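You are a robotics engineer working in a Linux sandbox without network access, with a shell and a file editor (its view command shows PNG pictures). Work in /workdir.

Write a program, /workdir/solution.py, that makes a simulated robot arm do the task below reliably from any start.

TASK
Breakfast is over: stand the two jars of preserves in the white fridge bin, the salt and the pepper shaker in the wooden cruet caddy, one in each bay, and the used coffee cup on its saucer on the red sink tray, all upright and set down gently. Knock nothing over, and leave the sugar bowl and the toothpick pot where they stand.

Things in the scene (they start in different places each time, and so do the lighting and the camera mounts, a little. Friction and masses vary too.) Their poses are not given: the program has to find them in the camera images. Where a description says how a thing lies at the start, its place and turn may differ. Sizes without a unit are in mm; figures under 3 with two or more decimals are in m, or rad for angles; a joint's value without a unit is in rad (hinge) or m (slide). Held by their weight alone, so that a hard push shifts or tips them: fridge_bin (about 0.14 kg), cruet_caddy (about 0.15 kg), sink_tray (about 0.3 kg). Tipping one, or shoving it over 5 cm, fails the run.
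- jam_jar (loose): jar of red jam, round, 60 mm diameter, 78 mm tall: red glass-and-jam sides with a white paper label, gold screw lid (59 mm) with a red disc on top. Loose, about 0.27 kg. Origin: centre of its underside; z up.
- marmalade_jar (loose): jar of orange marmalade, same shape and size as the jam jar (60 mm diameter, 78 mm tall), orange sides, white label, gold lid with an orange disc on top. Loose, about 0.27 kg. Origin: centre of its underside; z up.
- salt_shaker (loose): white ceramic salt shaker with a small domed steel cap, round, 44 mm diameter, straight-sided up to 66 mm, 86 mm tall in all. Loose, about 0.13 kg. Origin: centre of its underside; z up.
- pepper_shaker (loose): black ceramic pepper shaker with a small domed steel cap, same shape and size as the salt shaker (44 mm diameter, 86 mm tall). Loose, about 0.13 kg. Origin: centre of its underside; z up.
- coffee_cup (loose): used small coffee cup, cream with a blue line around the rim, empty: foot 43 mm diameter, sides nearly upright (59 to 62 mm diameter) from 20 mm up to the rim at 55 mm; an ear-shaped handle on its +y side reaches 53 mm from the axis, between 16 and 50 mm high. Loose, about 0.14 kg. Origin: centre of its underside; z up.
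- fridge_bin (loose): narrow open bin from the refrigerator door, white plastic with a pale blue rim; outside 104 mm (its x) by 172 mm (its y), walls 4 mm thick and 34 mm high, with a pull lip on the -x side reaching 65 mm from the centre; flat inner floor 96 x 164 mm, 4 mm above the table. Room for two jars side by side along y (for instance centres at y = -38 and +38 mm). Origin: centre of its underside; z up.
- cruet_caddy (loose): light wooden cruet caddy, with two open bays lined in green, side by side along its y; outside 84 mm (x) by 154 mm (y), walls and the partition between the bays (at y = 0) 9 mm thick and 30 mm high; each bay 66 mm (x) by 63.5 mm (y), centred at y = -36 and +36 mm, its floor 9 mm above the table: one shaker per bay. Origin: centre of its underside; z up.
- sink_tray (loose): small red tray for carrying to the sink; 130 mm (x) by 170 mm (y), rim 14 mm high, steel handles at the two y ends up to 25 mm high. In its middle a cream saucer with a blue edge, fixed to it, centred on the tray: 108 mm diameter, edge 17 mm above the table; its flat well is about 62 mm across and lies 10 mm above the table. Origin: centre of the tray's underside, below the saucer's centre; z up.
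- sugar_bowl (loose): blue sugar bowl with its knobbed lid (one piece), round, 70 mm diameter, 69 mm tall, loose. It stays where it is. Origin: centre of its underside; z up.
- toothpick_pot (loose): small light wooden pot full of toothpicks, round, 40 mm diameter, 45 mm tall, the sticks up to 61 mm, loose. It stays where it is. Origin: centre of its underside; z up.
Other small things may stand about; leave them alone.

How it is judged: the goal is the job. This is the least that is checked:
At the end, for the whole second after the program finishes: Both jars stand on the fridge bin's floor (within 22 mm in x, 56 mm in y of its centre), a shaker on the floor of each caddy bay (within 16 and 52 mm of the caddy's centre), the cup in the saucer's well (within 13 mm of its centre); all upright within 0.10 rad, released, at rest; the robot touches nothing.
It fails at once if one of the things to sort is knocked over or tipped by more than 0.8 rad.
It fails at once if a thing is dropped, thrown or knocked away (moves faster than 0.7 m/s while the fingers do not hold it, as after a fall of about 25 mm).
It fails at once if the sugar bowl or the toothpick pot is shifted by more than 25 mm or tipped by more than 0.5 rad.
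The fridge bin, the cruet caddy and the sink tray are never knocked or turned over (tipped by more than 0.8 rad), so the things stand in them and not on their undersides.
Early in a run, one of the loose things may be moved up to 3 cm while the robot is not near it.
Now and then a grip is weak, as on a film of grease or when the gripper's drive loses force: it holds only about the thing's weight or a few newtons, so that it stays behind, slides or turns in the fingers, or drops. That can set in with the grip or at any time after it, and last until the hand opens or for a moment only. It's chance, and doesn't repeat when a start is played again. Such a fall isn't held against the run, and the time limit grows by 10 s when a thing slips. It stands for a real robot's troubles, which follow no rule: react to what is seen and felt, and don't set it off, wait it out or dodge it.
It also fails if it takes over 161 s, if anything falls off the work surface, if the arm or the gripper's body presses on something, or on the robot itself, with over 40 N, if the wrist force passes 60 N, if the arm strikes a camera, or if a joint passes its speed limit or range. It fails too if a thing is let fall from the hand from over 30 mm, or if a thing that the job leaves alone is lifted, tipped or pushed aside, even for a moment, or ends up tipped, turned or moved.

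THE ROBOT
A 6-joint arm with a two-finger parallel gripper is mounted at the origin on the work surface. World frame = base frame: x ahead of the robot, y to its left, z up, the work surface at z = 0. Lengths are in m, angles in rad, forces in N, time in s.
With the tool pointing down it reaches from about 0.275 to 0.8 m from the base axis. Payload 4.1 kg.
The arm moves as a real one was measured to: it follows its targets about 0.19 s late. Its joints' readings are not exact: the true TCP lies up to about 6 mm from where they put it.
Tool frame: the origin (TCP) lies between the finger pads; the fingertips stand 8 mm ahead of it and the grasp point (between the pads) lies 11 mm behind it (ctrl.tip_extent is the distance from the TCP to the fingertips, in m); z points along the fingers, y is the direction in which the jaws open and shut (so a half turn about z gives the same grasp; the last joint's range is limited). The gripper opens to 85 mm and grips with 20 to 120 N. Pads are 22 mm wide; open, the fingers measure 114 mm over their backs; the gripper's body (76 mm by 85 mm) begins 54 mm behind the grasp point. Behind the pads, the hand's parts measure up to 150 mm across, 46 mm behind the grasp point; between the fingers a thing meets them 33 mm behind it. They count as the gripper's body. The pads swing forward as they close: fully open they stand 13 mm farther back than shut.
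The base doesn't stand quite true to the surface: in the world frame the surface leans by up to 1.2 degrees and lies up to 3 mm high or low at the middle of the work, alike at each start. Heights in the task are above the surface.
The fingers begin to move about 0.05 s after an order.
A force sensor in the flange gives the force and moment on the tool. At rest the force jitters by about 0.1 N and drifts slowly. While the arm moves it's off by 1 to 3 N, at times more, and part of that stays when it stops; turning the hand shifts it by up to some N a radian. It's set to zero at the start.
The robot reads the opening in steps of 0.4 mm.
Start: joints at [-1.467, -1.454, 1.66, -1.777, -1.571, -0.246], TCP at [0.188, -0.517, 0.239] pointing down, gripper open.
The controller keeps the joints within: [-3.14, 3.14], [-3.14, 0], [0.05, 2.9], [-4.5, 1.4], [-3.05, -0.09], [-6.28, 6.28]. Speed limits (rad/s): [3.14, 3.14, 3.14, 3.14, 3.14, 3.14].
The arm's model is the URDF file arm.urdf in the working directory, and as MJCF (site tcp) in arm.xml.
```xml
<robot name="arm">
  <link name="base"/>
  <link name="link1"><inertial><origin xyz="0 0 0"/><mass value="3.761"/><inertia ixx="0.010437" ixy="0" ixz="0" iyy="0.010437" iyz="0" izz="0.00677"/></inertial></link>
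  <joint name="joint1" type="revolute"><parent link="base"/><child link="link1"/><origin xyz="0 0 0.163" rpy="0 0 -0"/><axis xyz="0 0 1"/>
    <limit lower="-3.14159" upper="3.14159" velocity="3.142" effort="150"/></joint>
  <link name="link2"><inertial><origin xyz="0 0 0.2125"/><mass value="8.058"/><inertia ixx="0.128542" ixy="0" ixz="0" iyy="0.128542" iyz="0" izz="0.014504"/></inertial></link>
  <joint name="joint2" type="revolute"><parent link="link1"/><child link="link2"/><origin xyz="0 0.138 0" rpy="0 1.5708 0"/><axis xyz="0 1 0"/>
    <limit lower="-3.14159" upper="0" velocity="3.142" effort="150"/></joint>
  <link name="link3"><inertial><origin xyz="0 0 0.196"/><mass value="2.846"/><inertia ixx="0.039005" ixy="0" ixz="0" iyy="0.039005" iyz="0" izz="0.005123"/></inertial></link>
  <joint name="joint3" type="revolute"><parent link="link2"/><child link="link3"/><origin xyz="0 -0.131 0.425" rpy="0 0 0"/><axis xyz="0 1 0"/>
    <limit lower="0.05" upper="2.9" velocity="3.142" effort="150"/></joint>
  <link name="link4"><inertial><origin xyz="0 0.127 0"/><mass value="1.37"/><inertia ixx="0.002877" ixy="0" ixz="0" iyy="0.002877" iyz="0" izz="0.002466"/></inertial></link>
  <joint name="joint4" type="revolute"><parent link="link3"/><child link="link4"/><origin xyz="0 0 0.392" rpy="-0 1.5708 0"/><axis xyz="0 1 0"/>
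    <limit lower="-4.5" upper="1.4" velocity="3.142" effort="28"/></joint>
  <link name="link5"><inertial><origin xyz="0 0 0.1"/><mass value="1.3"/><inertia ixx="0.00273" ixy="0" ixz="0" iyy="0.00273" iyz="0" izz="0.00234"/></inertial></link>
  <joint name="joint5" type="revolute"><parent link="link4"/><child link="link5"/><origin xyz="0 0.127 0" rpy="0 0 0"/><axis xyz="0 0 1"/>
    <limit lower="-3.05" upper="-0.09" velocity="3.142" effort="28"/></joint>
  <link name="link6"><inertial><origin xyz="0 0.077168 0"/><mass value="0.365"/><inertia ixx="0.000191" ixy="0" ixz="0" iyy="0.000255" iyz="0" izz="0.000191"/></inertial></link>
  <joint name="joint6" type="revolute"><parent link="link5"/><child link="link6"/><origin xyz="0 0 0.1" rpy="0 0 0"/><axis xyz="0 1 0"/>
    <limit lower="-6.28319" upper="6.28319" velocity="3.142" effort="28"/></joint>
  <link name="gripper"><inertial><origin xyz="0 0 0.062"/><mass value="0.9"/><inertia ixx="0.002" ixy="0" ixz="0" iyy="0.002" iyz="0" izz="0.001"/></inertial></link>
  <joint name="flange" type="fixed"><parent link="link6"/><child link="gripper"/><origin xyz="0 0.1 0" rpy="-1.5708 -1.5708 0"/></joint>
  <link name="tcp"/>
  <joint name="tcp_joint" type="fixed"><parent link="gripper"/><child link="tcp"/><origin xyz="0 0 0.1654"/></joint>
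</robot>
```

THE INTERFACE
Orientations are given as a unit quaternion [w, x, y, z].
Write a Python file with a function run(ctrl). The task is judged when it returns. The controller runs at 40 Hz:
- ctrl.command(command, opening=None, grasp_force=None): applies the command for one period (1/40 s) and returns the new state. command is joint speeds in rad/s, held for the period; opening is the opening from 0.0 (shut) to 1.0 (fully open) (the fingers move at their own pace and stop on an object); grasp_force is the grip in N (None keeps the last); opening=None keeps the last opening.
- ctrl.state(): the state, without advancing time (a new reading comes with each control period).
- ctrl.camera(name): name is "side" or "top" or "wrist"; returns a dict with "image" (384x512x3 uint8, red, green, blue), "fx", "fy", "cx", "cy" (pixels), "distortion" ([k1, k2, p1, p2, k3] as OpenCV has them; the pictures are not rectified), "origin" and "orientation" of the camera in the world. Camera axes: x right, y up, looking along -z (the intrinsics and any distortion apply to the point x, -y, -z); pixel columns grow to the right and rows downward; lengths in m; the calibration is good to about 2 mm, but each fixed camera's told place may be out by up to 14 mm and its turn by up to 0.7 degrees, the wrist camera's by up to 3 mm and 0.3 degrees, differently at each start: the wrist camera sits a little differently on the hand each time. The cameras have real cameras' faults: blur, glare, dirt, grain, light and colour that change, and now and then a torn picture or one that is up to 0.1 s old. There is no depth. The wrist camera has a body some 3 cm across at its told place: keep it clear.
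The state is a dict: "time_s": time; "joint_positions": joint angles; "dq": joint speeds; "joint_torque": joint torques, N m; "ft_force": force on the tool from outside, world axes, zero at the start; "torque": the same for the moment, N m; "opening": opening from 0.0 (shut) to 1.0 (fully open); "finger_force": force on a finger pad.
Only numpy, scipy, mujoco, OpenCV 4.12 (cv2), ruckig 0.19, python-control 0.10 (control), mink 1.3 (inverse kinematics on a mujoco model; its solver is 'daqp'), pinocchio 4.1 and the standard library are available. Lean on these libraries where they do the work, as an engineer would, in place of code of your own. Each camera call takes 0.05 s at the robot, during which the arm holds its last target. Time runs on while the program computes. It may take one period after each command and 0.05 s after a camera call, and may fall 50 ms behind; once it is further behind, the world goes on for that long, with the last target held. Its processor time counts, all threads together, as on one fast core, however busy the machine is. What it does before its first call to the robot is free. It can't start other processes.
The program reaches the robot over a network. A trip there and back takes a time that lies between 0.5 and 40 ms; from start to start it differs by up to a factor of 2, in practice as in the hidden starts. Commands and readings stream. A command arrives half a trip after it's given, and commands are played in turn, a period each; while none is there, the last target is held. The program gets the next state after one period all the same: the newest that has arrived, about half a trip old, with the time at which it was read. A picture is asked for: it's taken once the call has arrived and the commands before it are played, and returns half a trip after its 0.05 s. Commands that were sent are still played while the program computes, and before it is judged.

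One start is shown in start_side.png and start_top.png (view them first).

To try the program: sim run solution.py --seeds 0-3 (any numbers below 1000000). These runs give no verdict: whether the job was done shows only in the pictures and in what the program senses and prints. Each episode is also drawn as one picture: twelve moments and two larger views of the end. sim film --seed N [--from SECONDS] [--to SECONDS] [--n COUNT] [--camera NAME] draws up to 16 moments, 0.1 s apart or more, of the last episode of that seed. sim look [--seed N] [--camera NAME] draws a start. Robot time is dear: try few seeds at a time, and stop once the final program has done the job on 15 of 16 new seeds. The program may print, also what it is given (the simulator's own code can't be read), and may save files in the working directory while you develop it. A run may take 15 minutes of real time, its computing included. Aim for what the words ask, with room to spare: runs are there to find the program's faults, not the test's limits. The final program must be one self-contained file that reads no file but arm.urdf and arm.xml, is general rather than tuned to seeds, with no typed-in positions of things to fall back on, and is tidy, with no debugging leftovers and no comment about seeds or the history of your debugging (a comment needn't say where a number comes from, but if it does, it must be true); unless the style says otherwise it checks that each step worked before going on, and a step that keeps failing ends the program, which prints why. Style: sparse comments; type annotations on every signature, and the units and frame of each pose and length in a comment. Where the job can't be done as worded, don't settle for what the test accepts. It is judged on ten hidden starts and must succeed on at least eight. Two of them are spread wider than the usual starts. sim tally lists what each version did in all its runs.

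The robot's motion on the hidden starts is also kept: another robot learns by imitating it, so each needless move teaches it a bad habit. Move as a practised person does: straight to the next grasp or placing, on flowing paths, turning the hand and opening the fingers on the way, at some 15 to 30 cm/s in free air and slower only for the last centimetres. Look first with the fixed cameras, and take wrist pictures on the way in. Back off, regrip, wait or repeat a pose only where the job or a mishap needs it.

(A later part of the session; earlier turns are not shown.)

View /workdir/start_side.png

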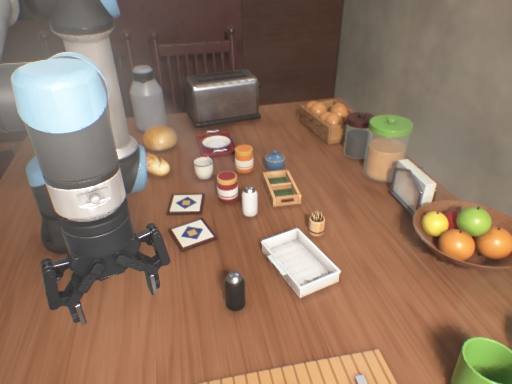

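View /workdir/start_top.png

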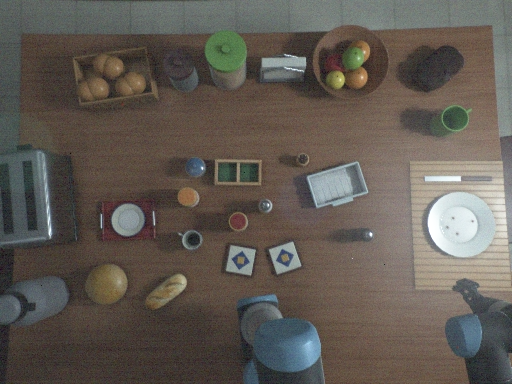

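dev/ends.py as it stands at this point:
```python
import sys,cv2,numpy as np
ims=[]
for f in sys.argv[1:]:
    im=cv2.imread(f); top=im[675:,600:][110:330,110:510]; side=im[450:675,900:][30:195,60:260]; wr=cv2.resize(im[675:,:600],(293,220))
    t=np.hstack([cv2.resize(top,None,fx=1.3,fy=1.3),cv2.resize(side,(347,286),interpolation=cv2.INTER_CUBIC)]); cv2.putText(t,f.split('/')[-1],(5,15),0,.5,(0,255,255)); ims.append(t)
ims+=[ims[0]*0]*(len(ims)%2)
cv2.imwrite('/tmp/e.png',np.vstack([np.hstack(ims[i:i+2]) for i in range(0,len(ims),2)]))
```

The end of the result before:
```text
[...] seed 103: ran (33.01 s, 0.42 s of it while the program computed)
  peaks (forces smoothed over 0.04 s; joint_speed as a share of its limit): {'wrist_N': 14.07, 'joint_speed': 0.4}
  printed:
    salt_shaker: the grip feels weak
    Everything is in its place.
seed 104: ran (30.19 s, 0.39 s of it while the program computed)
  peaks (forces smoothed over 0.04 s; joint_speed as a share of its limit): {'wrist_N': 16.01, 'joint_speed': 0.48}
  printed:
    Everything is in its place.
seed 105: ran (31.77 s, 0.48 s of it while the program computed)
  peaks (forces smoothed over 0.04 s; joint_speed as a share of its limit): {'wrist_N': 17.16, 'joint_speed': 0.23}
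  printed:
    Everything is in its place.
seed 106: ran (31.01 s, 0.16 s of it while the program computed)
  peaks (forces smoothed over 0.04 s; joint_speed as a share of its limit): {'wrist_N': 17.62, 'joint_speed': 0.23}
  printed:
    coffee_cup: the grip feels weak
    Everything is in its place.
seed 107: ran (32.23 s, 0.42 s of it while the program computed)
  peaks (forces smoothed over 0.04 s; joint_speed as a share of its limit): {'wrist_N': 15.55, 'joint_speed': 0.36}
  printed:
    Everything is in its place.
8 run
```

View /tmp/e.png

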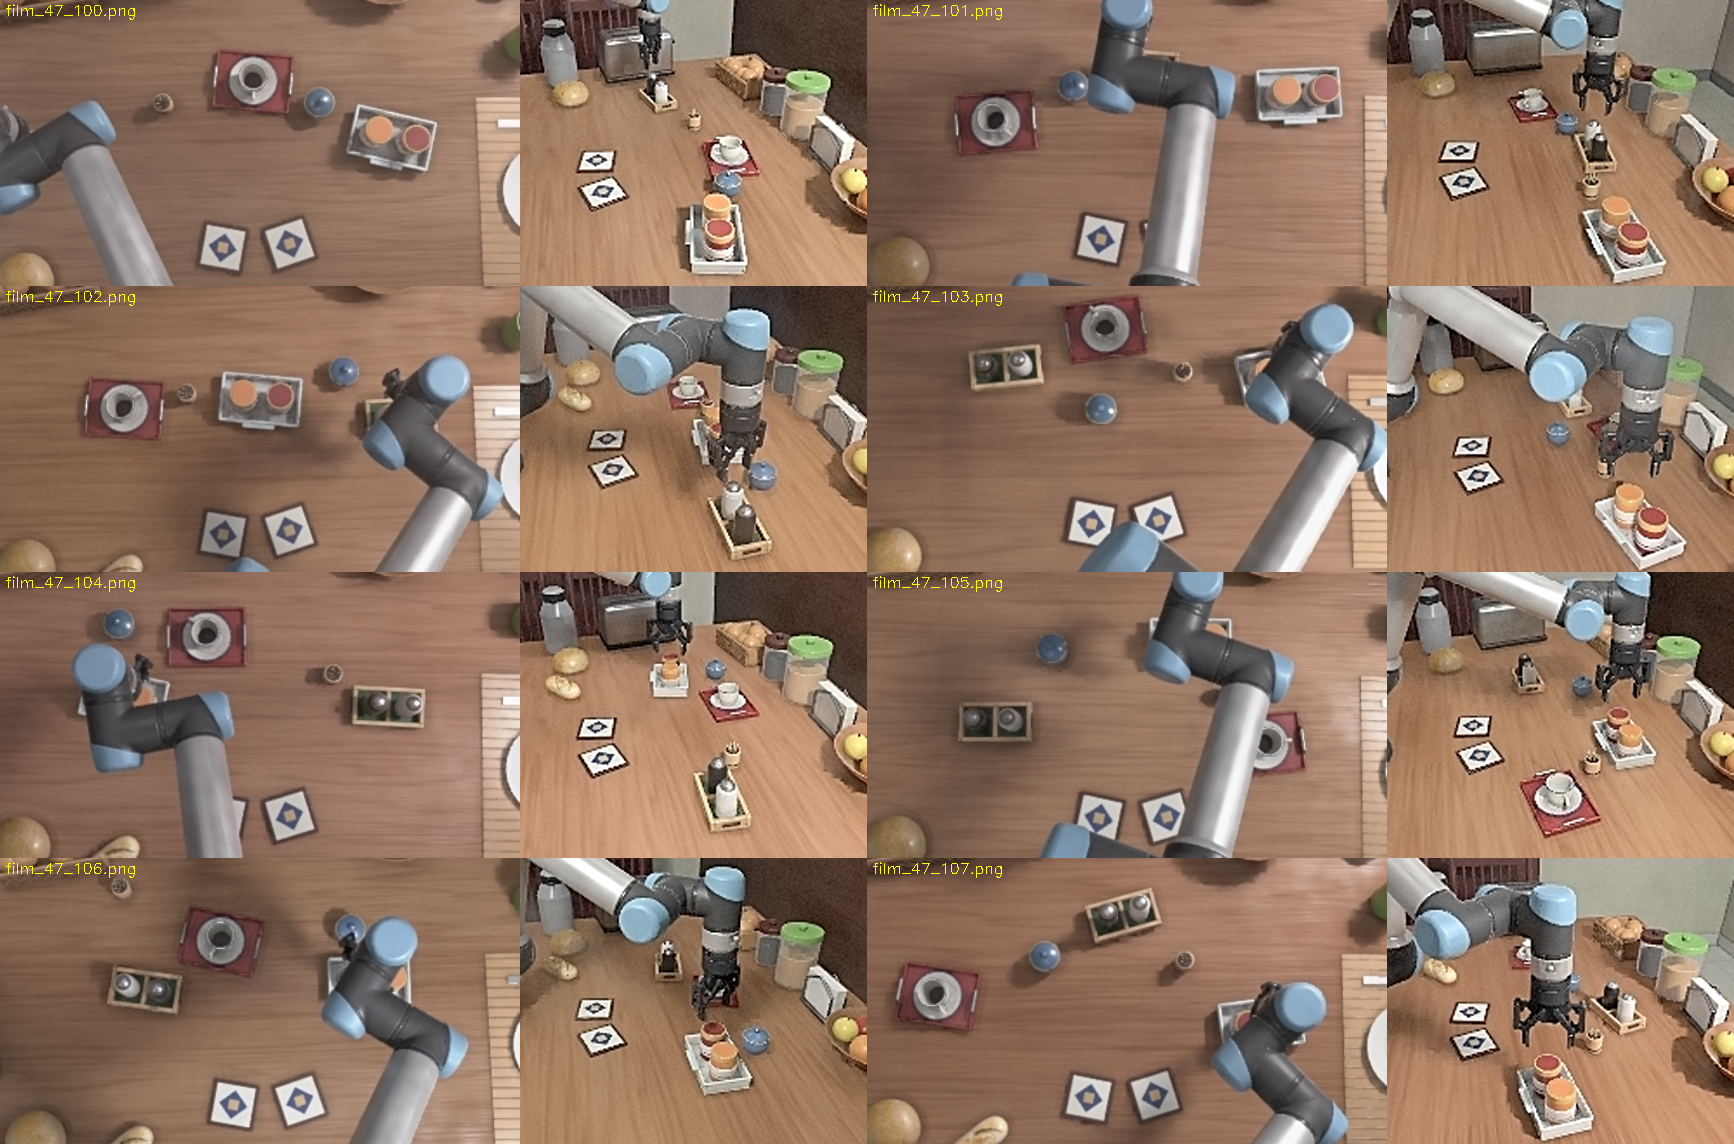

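```bash
cd /workdir; sim run solution.py --seeds 108-115 | tee /tmp/o.txt | grep -v drawn;  python dev/ends.py $(grep -o '/workdir/pics/film[^ ]*' /tmp/o.txt); python -c "
import cv2,numpy as np,glob
ims=[]
for s in range(100,116):
    im=cv2.resize(cv2.imread(glob.glob(f'pics/film_*_{s}.png')[0])[675:,:600],(440,330)); cv2.putText(im,str(s),(5,45),0,.8,(0,255,255),2); ims.append(im)
cv2.imwrite('/tmp/c.png',np.vstack([np.hstack(ims[r:r+4]) for r in range(0,16,4)]))"
```

View /tmp/e.png

View /tmp/c.png

```text
seed 108: ran (33.67 s, 0.53 s of it while the program computed)
  peaks (forces smoothed over 0.04 s; joint_speed as a share of its limit): {'wrist_N': 17.72, 'joint_speed': 0.32}
  printed:
    Everything is in its place.
seed 109: ran (32.26 s, 0.25 s of it while the program computed)
  peaks (forces smoothed over 0.04 s; joint_speed as a share of its limit): {'wrist_N': 14.94, 'joint_speed': 0.34}
  printed:
    Everything is in its place.
seed 110: ran (38.01 s, 0.57 s of it while the program computed)
  peaks (forces smoothed over 0.04 s; joint_speed as a share of its limit): {'wrist_N': 26.76, 'joint_speed': 0.27}
  printed:
    marmalade_jar: the grip feels weak
    marmalade_jar: it slipped out of the fingers
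    Everything is in its place.
seed 111: ran (41.86 s, 0.67 s of it while the program computed)
  peaks (forces smoothed over 0.04 s; joint_speed as a share of its limit): {'wrist_N': 15.08, 'joint_speed': 0.41}
  printed:
    marmalade_jar: the grip feels weak
    marmalade_jar: it slipped out of the fingers
    coffee_cup: the grip feels weak
    coffee_cup: it slipped out of the fingers
    Everything is in its place.
seed 112: ran (44.28 s, 0.83 s of it while the program computed)
  peaks (forces smoothed over 0.04 s; joint_speed as a share of its limit): {'wrist_N': 12.65, 'joint_speed': 0.5}
  printed:
    coffee_cup: the grip feels weak
    coffee_cup: it slipped out of the fingers
    coffee_cup: the grip feels weak
    coffee_cup: it slipped out of the fingers
    Everything is in its place.
seed 113: ran (35.82 s, 0.29 s of it while the program computed)
  peaks (forces smoothed over 0.04 s; joint_speed as a share of its limit): {'wrist_N': 12.75, 'joint_speed': 0.27}
  printed:
    coffee_cup: the grip feels weak
    coffee_cup: it slipped out of the fingers
    Everything is in its place.
seed 114: ran (34.35 s, 0.57 s of it while the program computed)
  peaks (forces smoothed over 0.04 s; joint_speed as a share of its limit): {'wrist_N': 13.14, 'joint_speed': 0.42}
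  printed:
    salt_shaker: the grip feels weak
    salt_shaker: it slipped out of the fingers
    Everything is in its place.
seed 115: ran (32.39 s, 0.53 s of it while the program computed)
  peaks (forces smoothed over 0.04 s; joint_speed as a share of its limit): {'wrist_N': 15.63, 'joint_speed': 0.54}
  printed:
    Everything is in its place.
8 run
```

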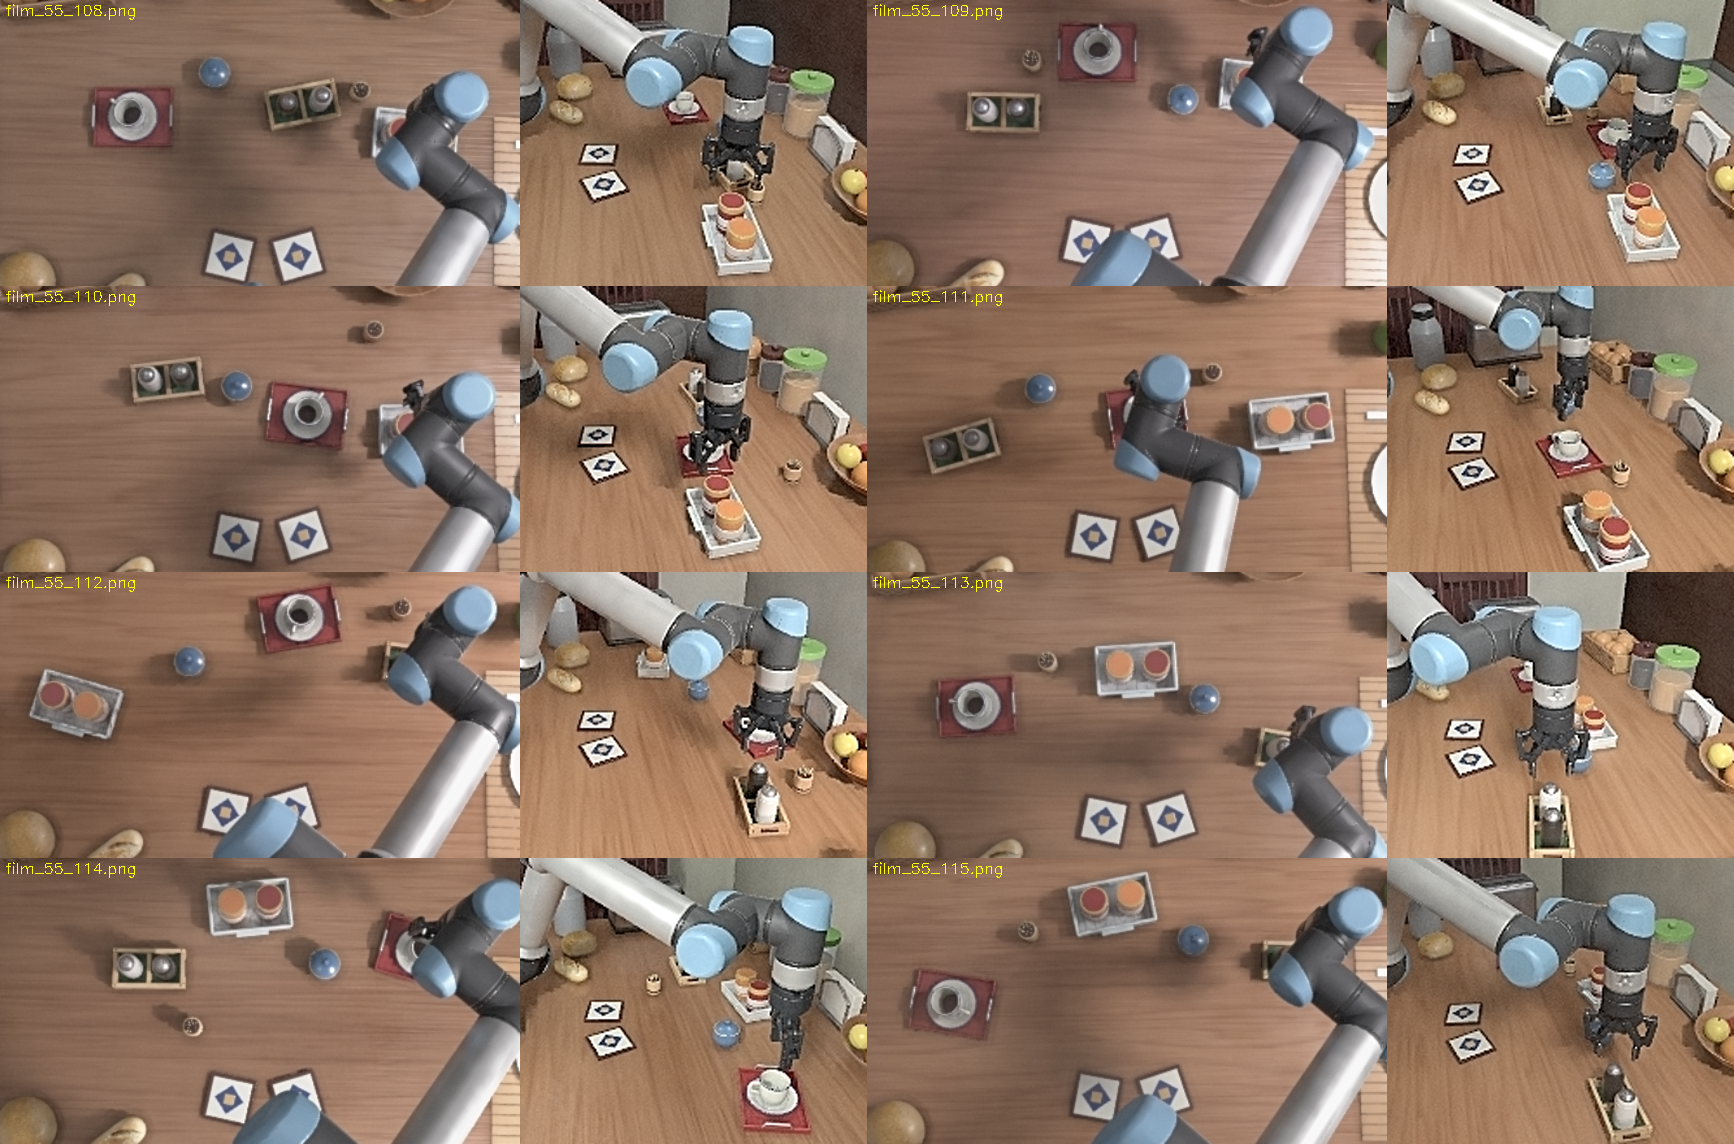

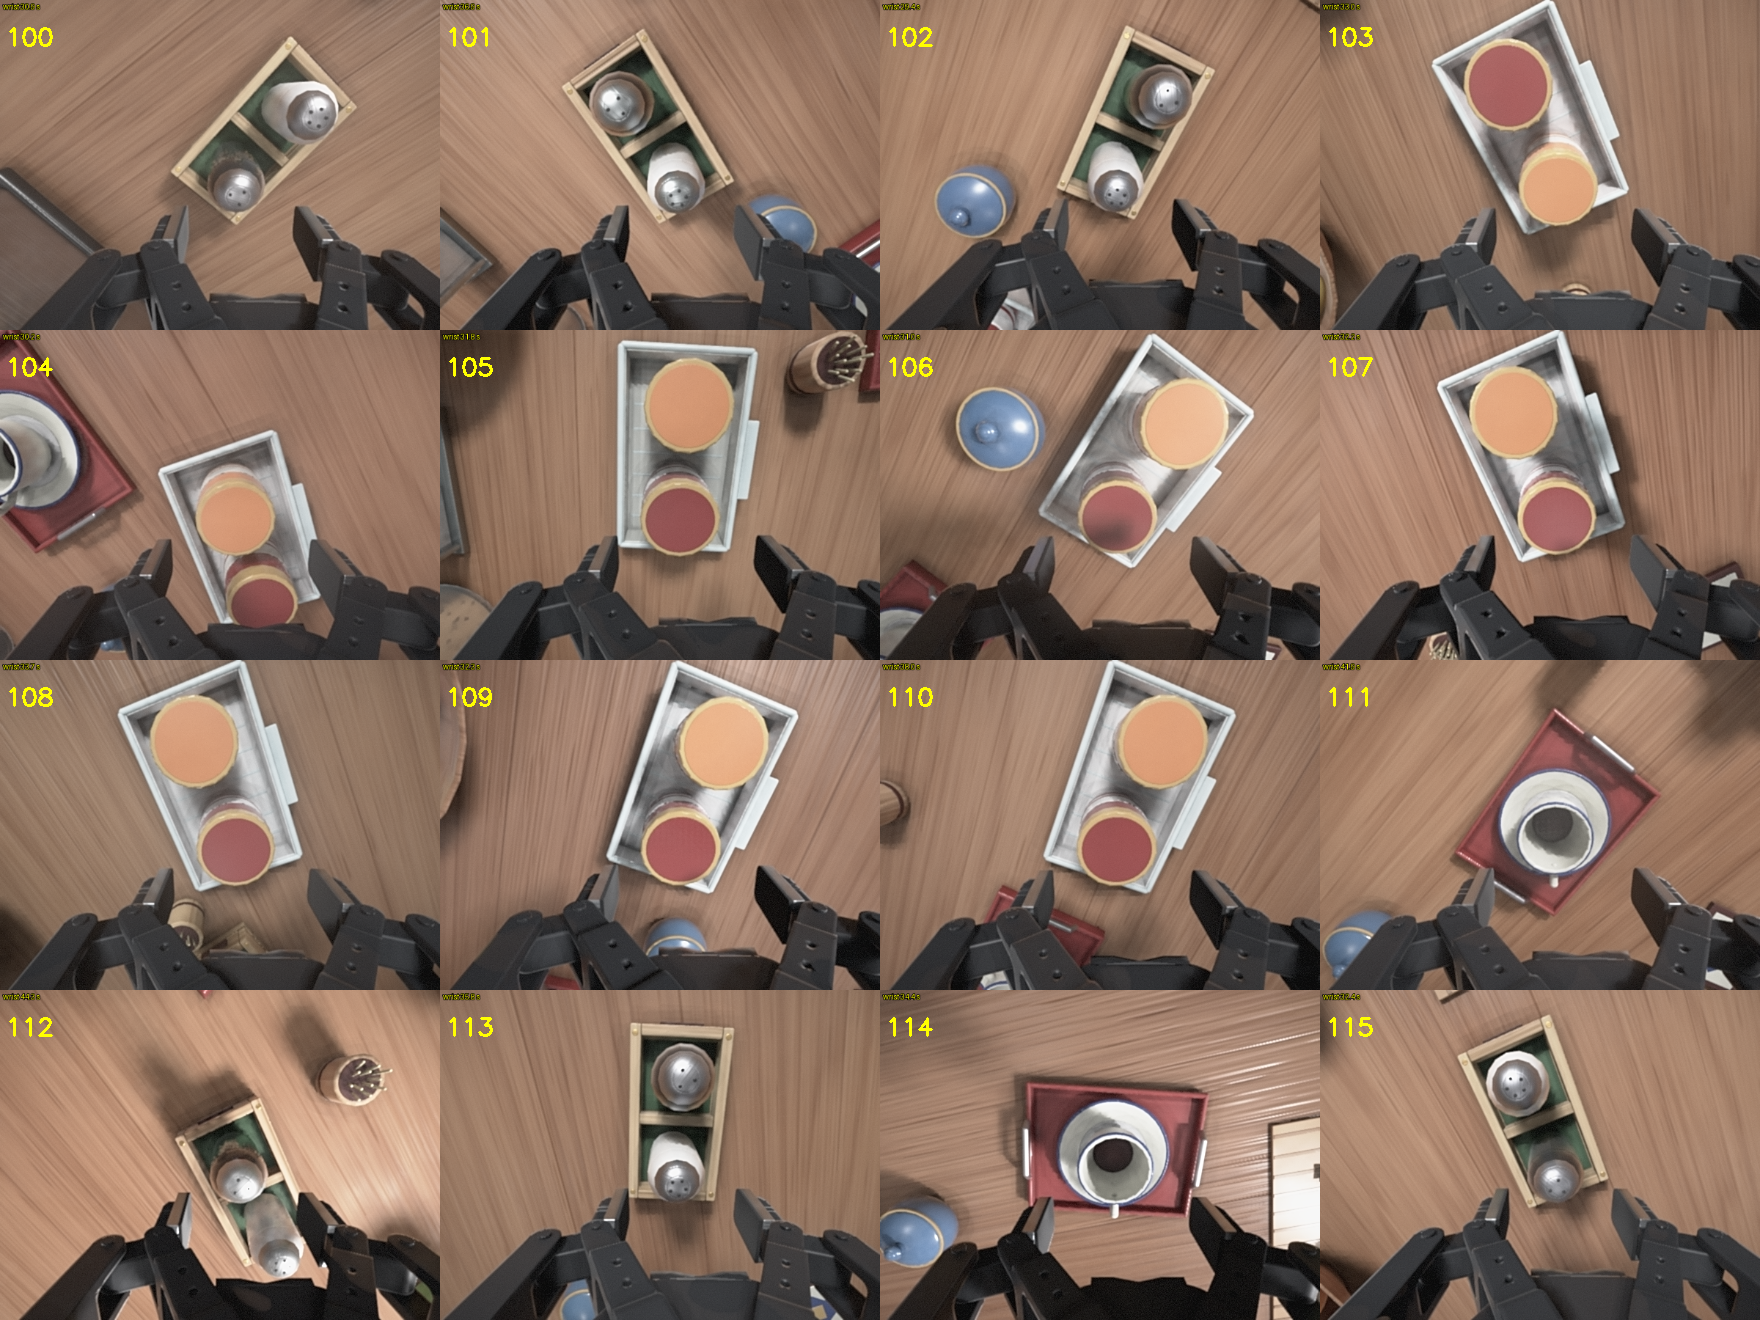

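```bash
cd /workdir; python -c "
import cv2,numpy as np
cv2.imwrite('/tmp/c.png',np.vstack([np.hstack([cv2.imread(f'pics/film_55_{s}.png')[:675] for s in r]) for r in ((110,111),(112,113))]))"; sim tally solution.py
```

View /tmp/c.png

```text
version 1, dev/cap0.py: 2 runs, on seeds 0-1; peak wrist force 0 N, highest fall 0 mm, largest shift of a thing to be left alone 0 mm
version 2, dev/cap0.py: 18 runs, on seeds 2-19; peak wrist force 0 N, highest fall 0 mm, largest shift of a thing to be left alone 0 mm
version 3, dev/cap1.py: 1 runs, on seeds 0; peak wrist force 31 N, highest fall 0 mm, largest shift of a thing to be left alone 0 mm
version 4, dev/run.py: 2 runs, on seeds 0-1; peak wrist force 17 N, highest fall 0 mm, largest shift of a thing to be left alone 0 mm
version 5, dev/run.py: 8 runs, on seeds 1-8; peak wrist force 19 N, highest fall 0 mm, largest shift of a thing to be left alone 0 mm
version 6, dev/run_fault.py: 4 runs, on seeds 9-12; peak wrist force 17 N, highest fall 75 mm, largest shift of a thing to be left alone 11 mm
version 7, dev/run.py: 4 runs, on seeds 20-23; peak wrist force 16 N, highest fall 0 mm, largest shift of a thing to be left alone 0 mm
version 8, solution.py as it stands: 16 runs, on seeds 100-115; peak wrist force 27 N, highest fall 11 mm, largest shift of a thing to be left alone 0 mm
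```

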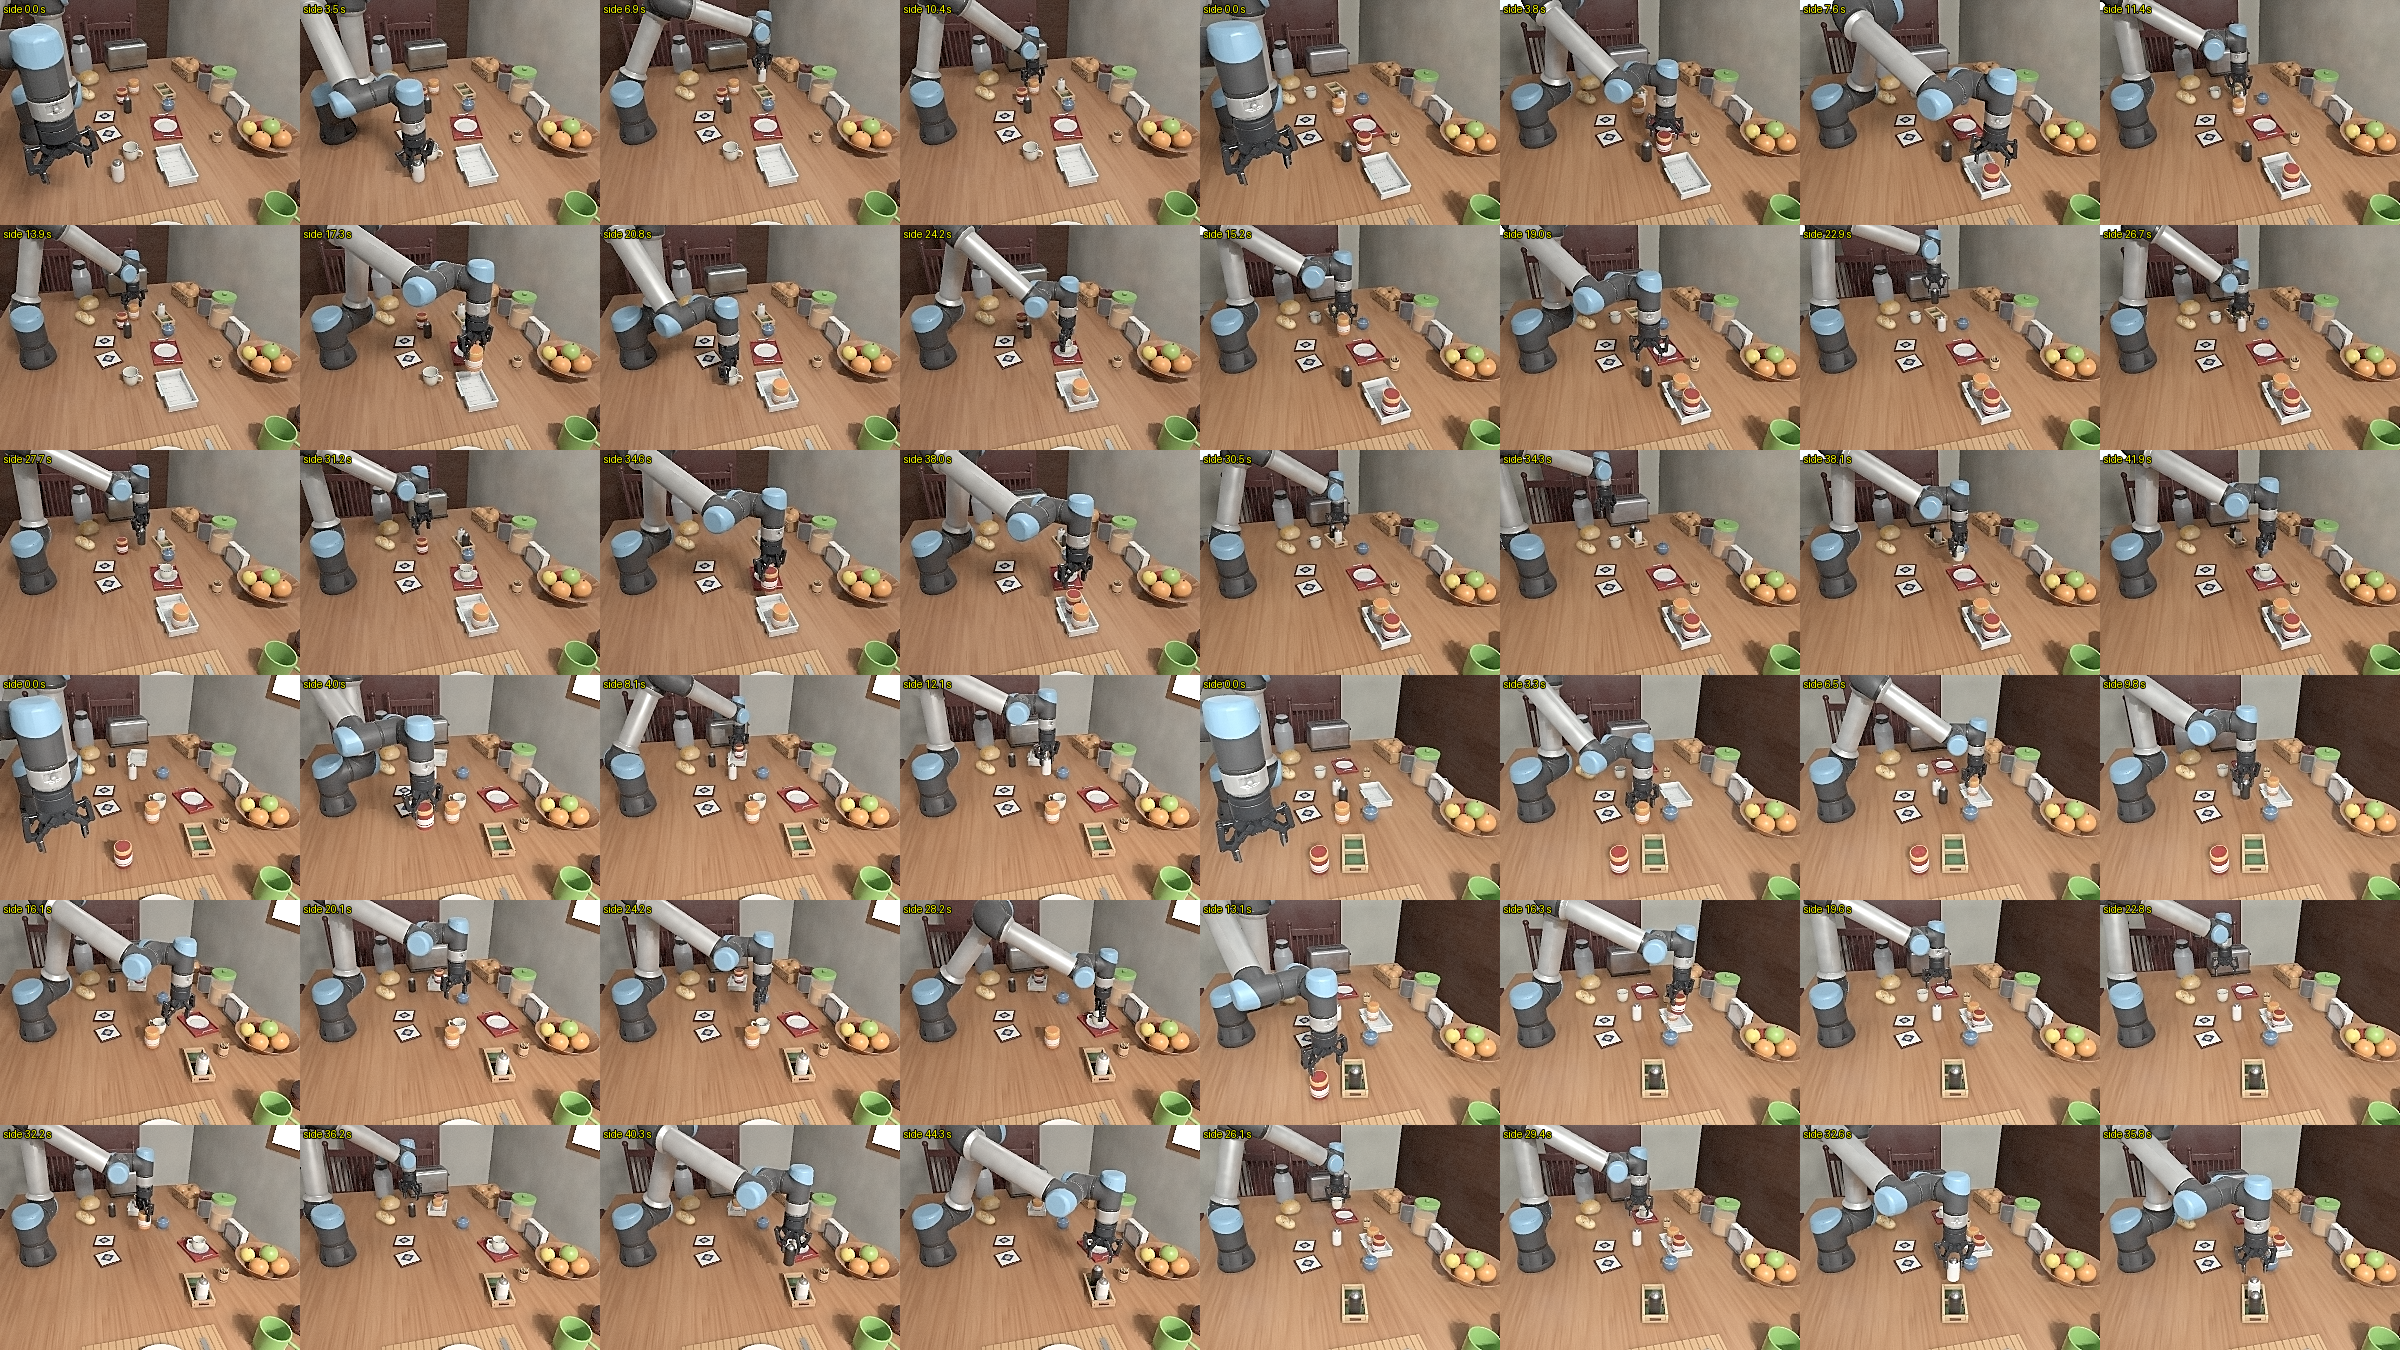

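```bash
cd /workdir; sim film --seed 112 --from 17.6 --to 19.1 --n 16 --camera wrist; sim film --seed 112 --from 21.6 --to 23.1 --n 16 --camera wrist; ls -t pics | head -2; python -c "
import cv2,numpy as np,glob,os
f=sorted(glob.glob('pics/part_*_112.png'),key=os.path.getmtime)[-2:]
cv2.imwrite('/tmp/c.png',np.hstack([cv2.imread(x) for x in f]))"
```

View /tmp/c.png

```text
picture: /workdir/pics/part_1_112.png
picture: /workdir/pics/part_2_112.png
part_2_112.png
part_1_112.png
```

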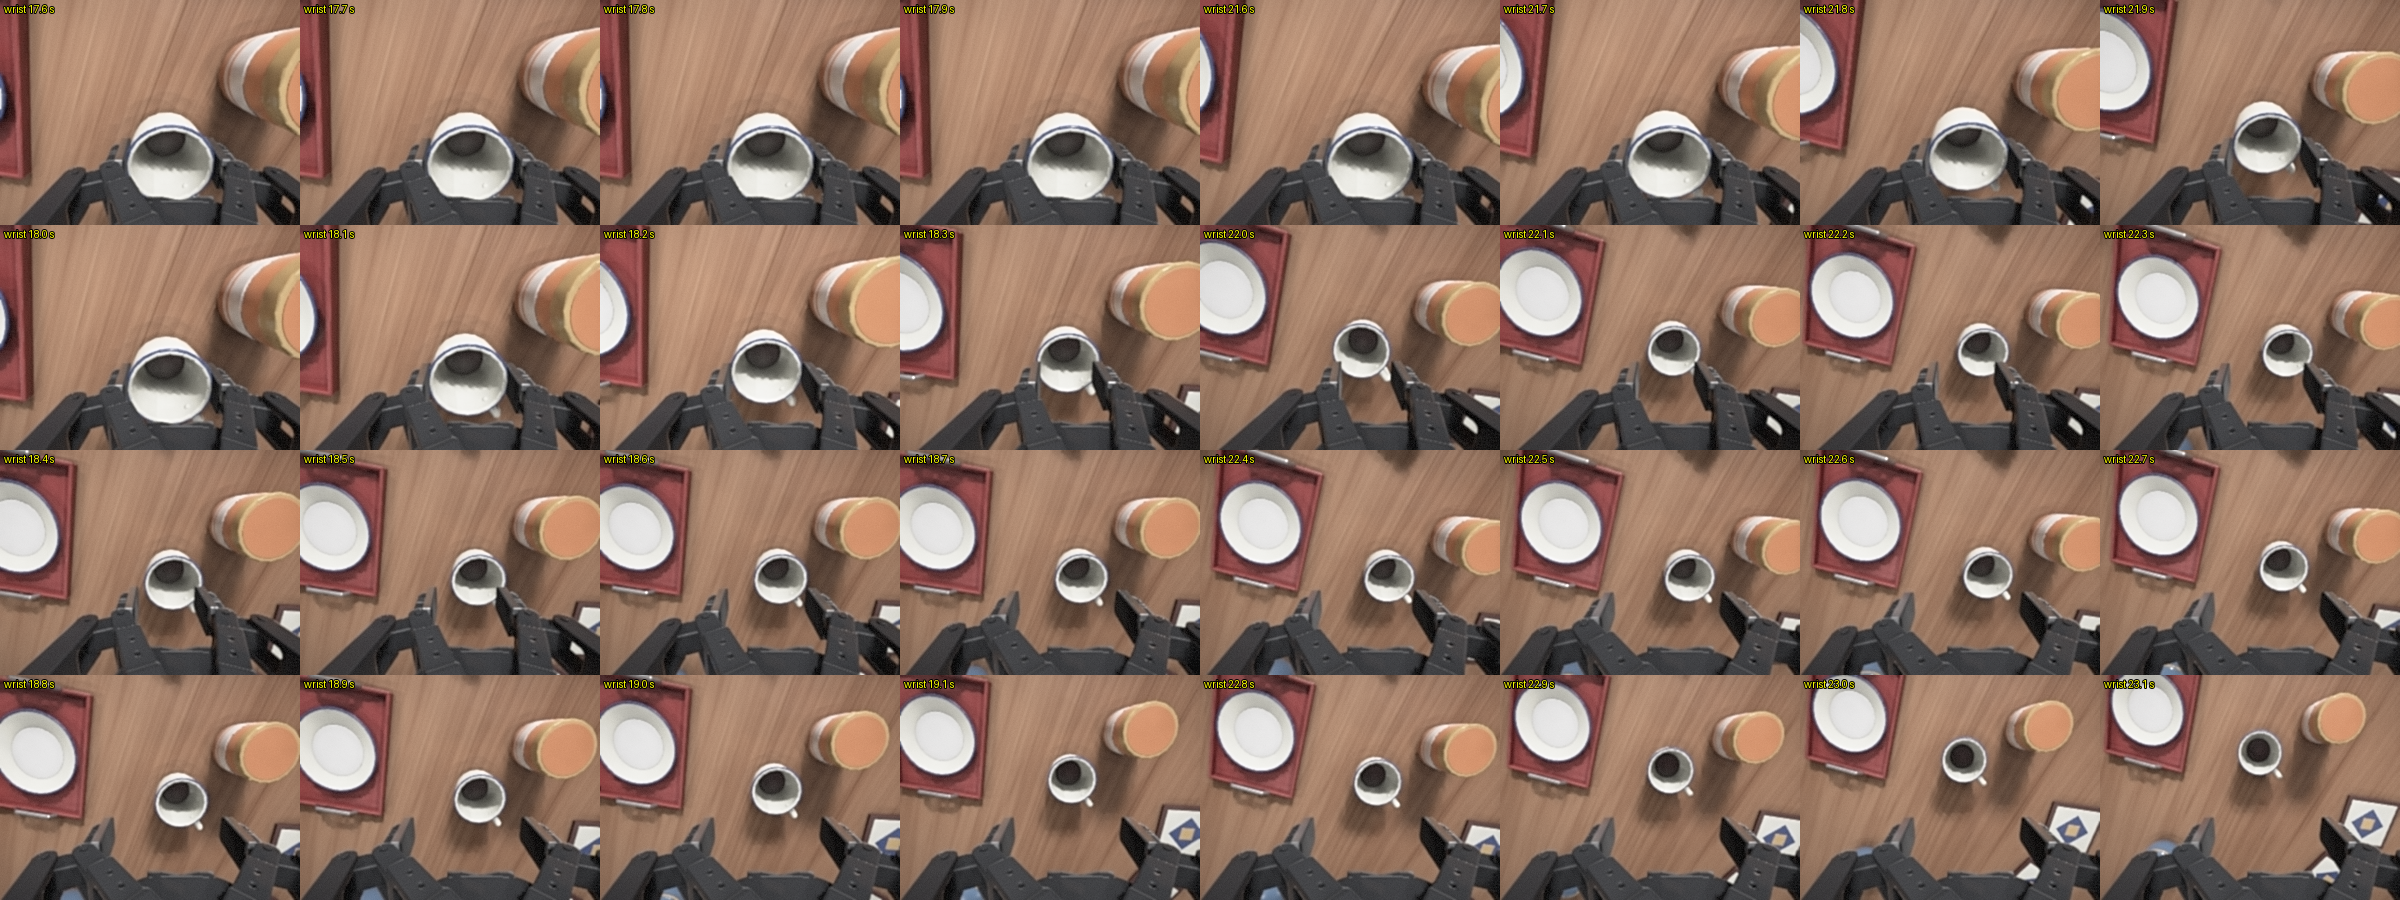

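```bash
cd /workdir; python - <<'E'
import ast,re
src=open('solution.py').read(); t=ast.parse(src)
for n in ast.walk(t):
    if isinstance(n,ast.FunctionDef):
        if n.returns is None or any(a.annotation is None for a in n.args.args+([n.args.vararg] if n.args.vararg else []) if a.arg!='self'): print('unannotated',n.name)
        if len(re.findall(r'\b'+n.name+r'\b',src))<2: print('unused',n.name)
    if isinstance(n,(ast.Import,ast.ImportFrom)):
        for a in n.names:
            if len(re.findall(r'\b'+(a.asname or a.name)+r'\b',src))<2: print('unused import',a.name)
print(len(src.splitlines()),'lines;',re.findall(r'open\(|pickle|DEBUG|seed|from_xml_path\([^)]*\)',src))
E
sim tally solution.py | tail -1
```

```text
1125 lines; ['from_xml_path("arm.xml")']
version 8, solution.py as it stands: 16 runs, on seeds 100-115; peak wrist force 27 N, highest fall 11 mm, largest shift of a thing to be left alone 0 mm
```

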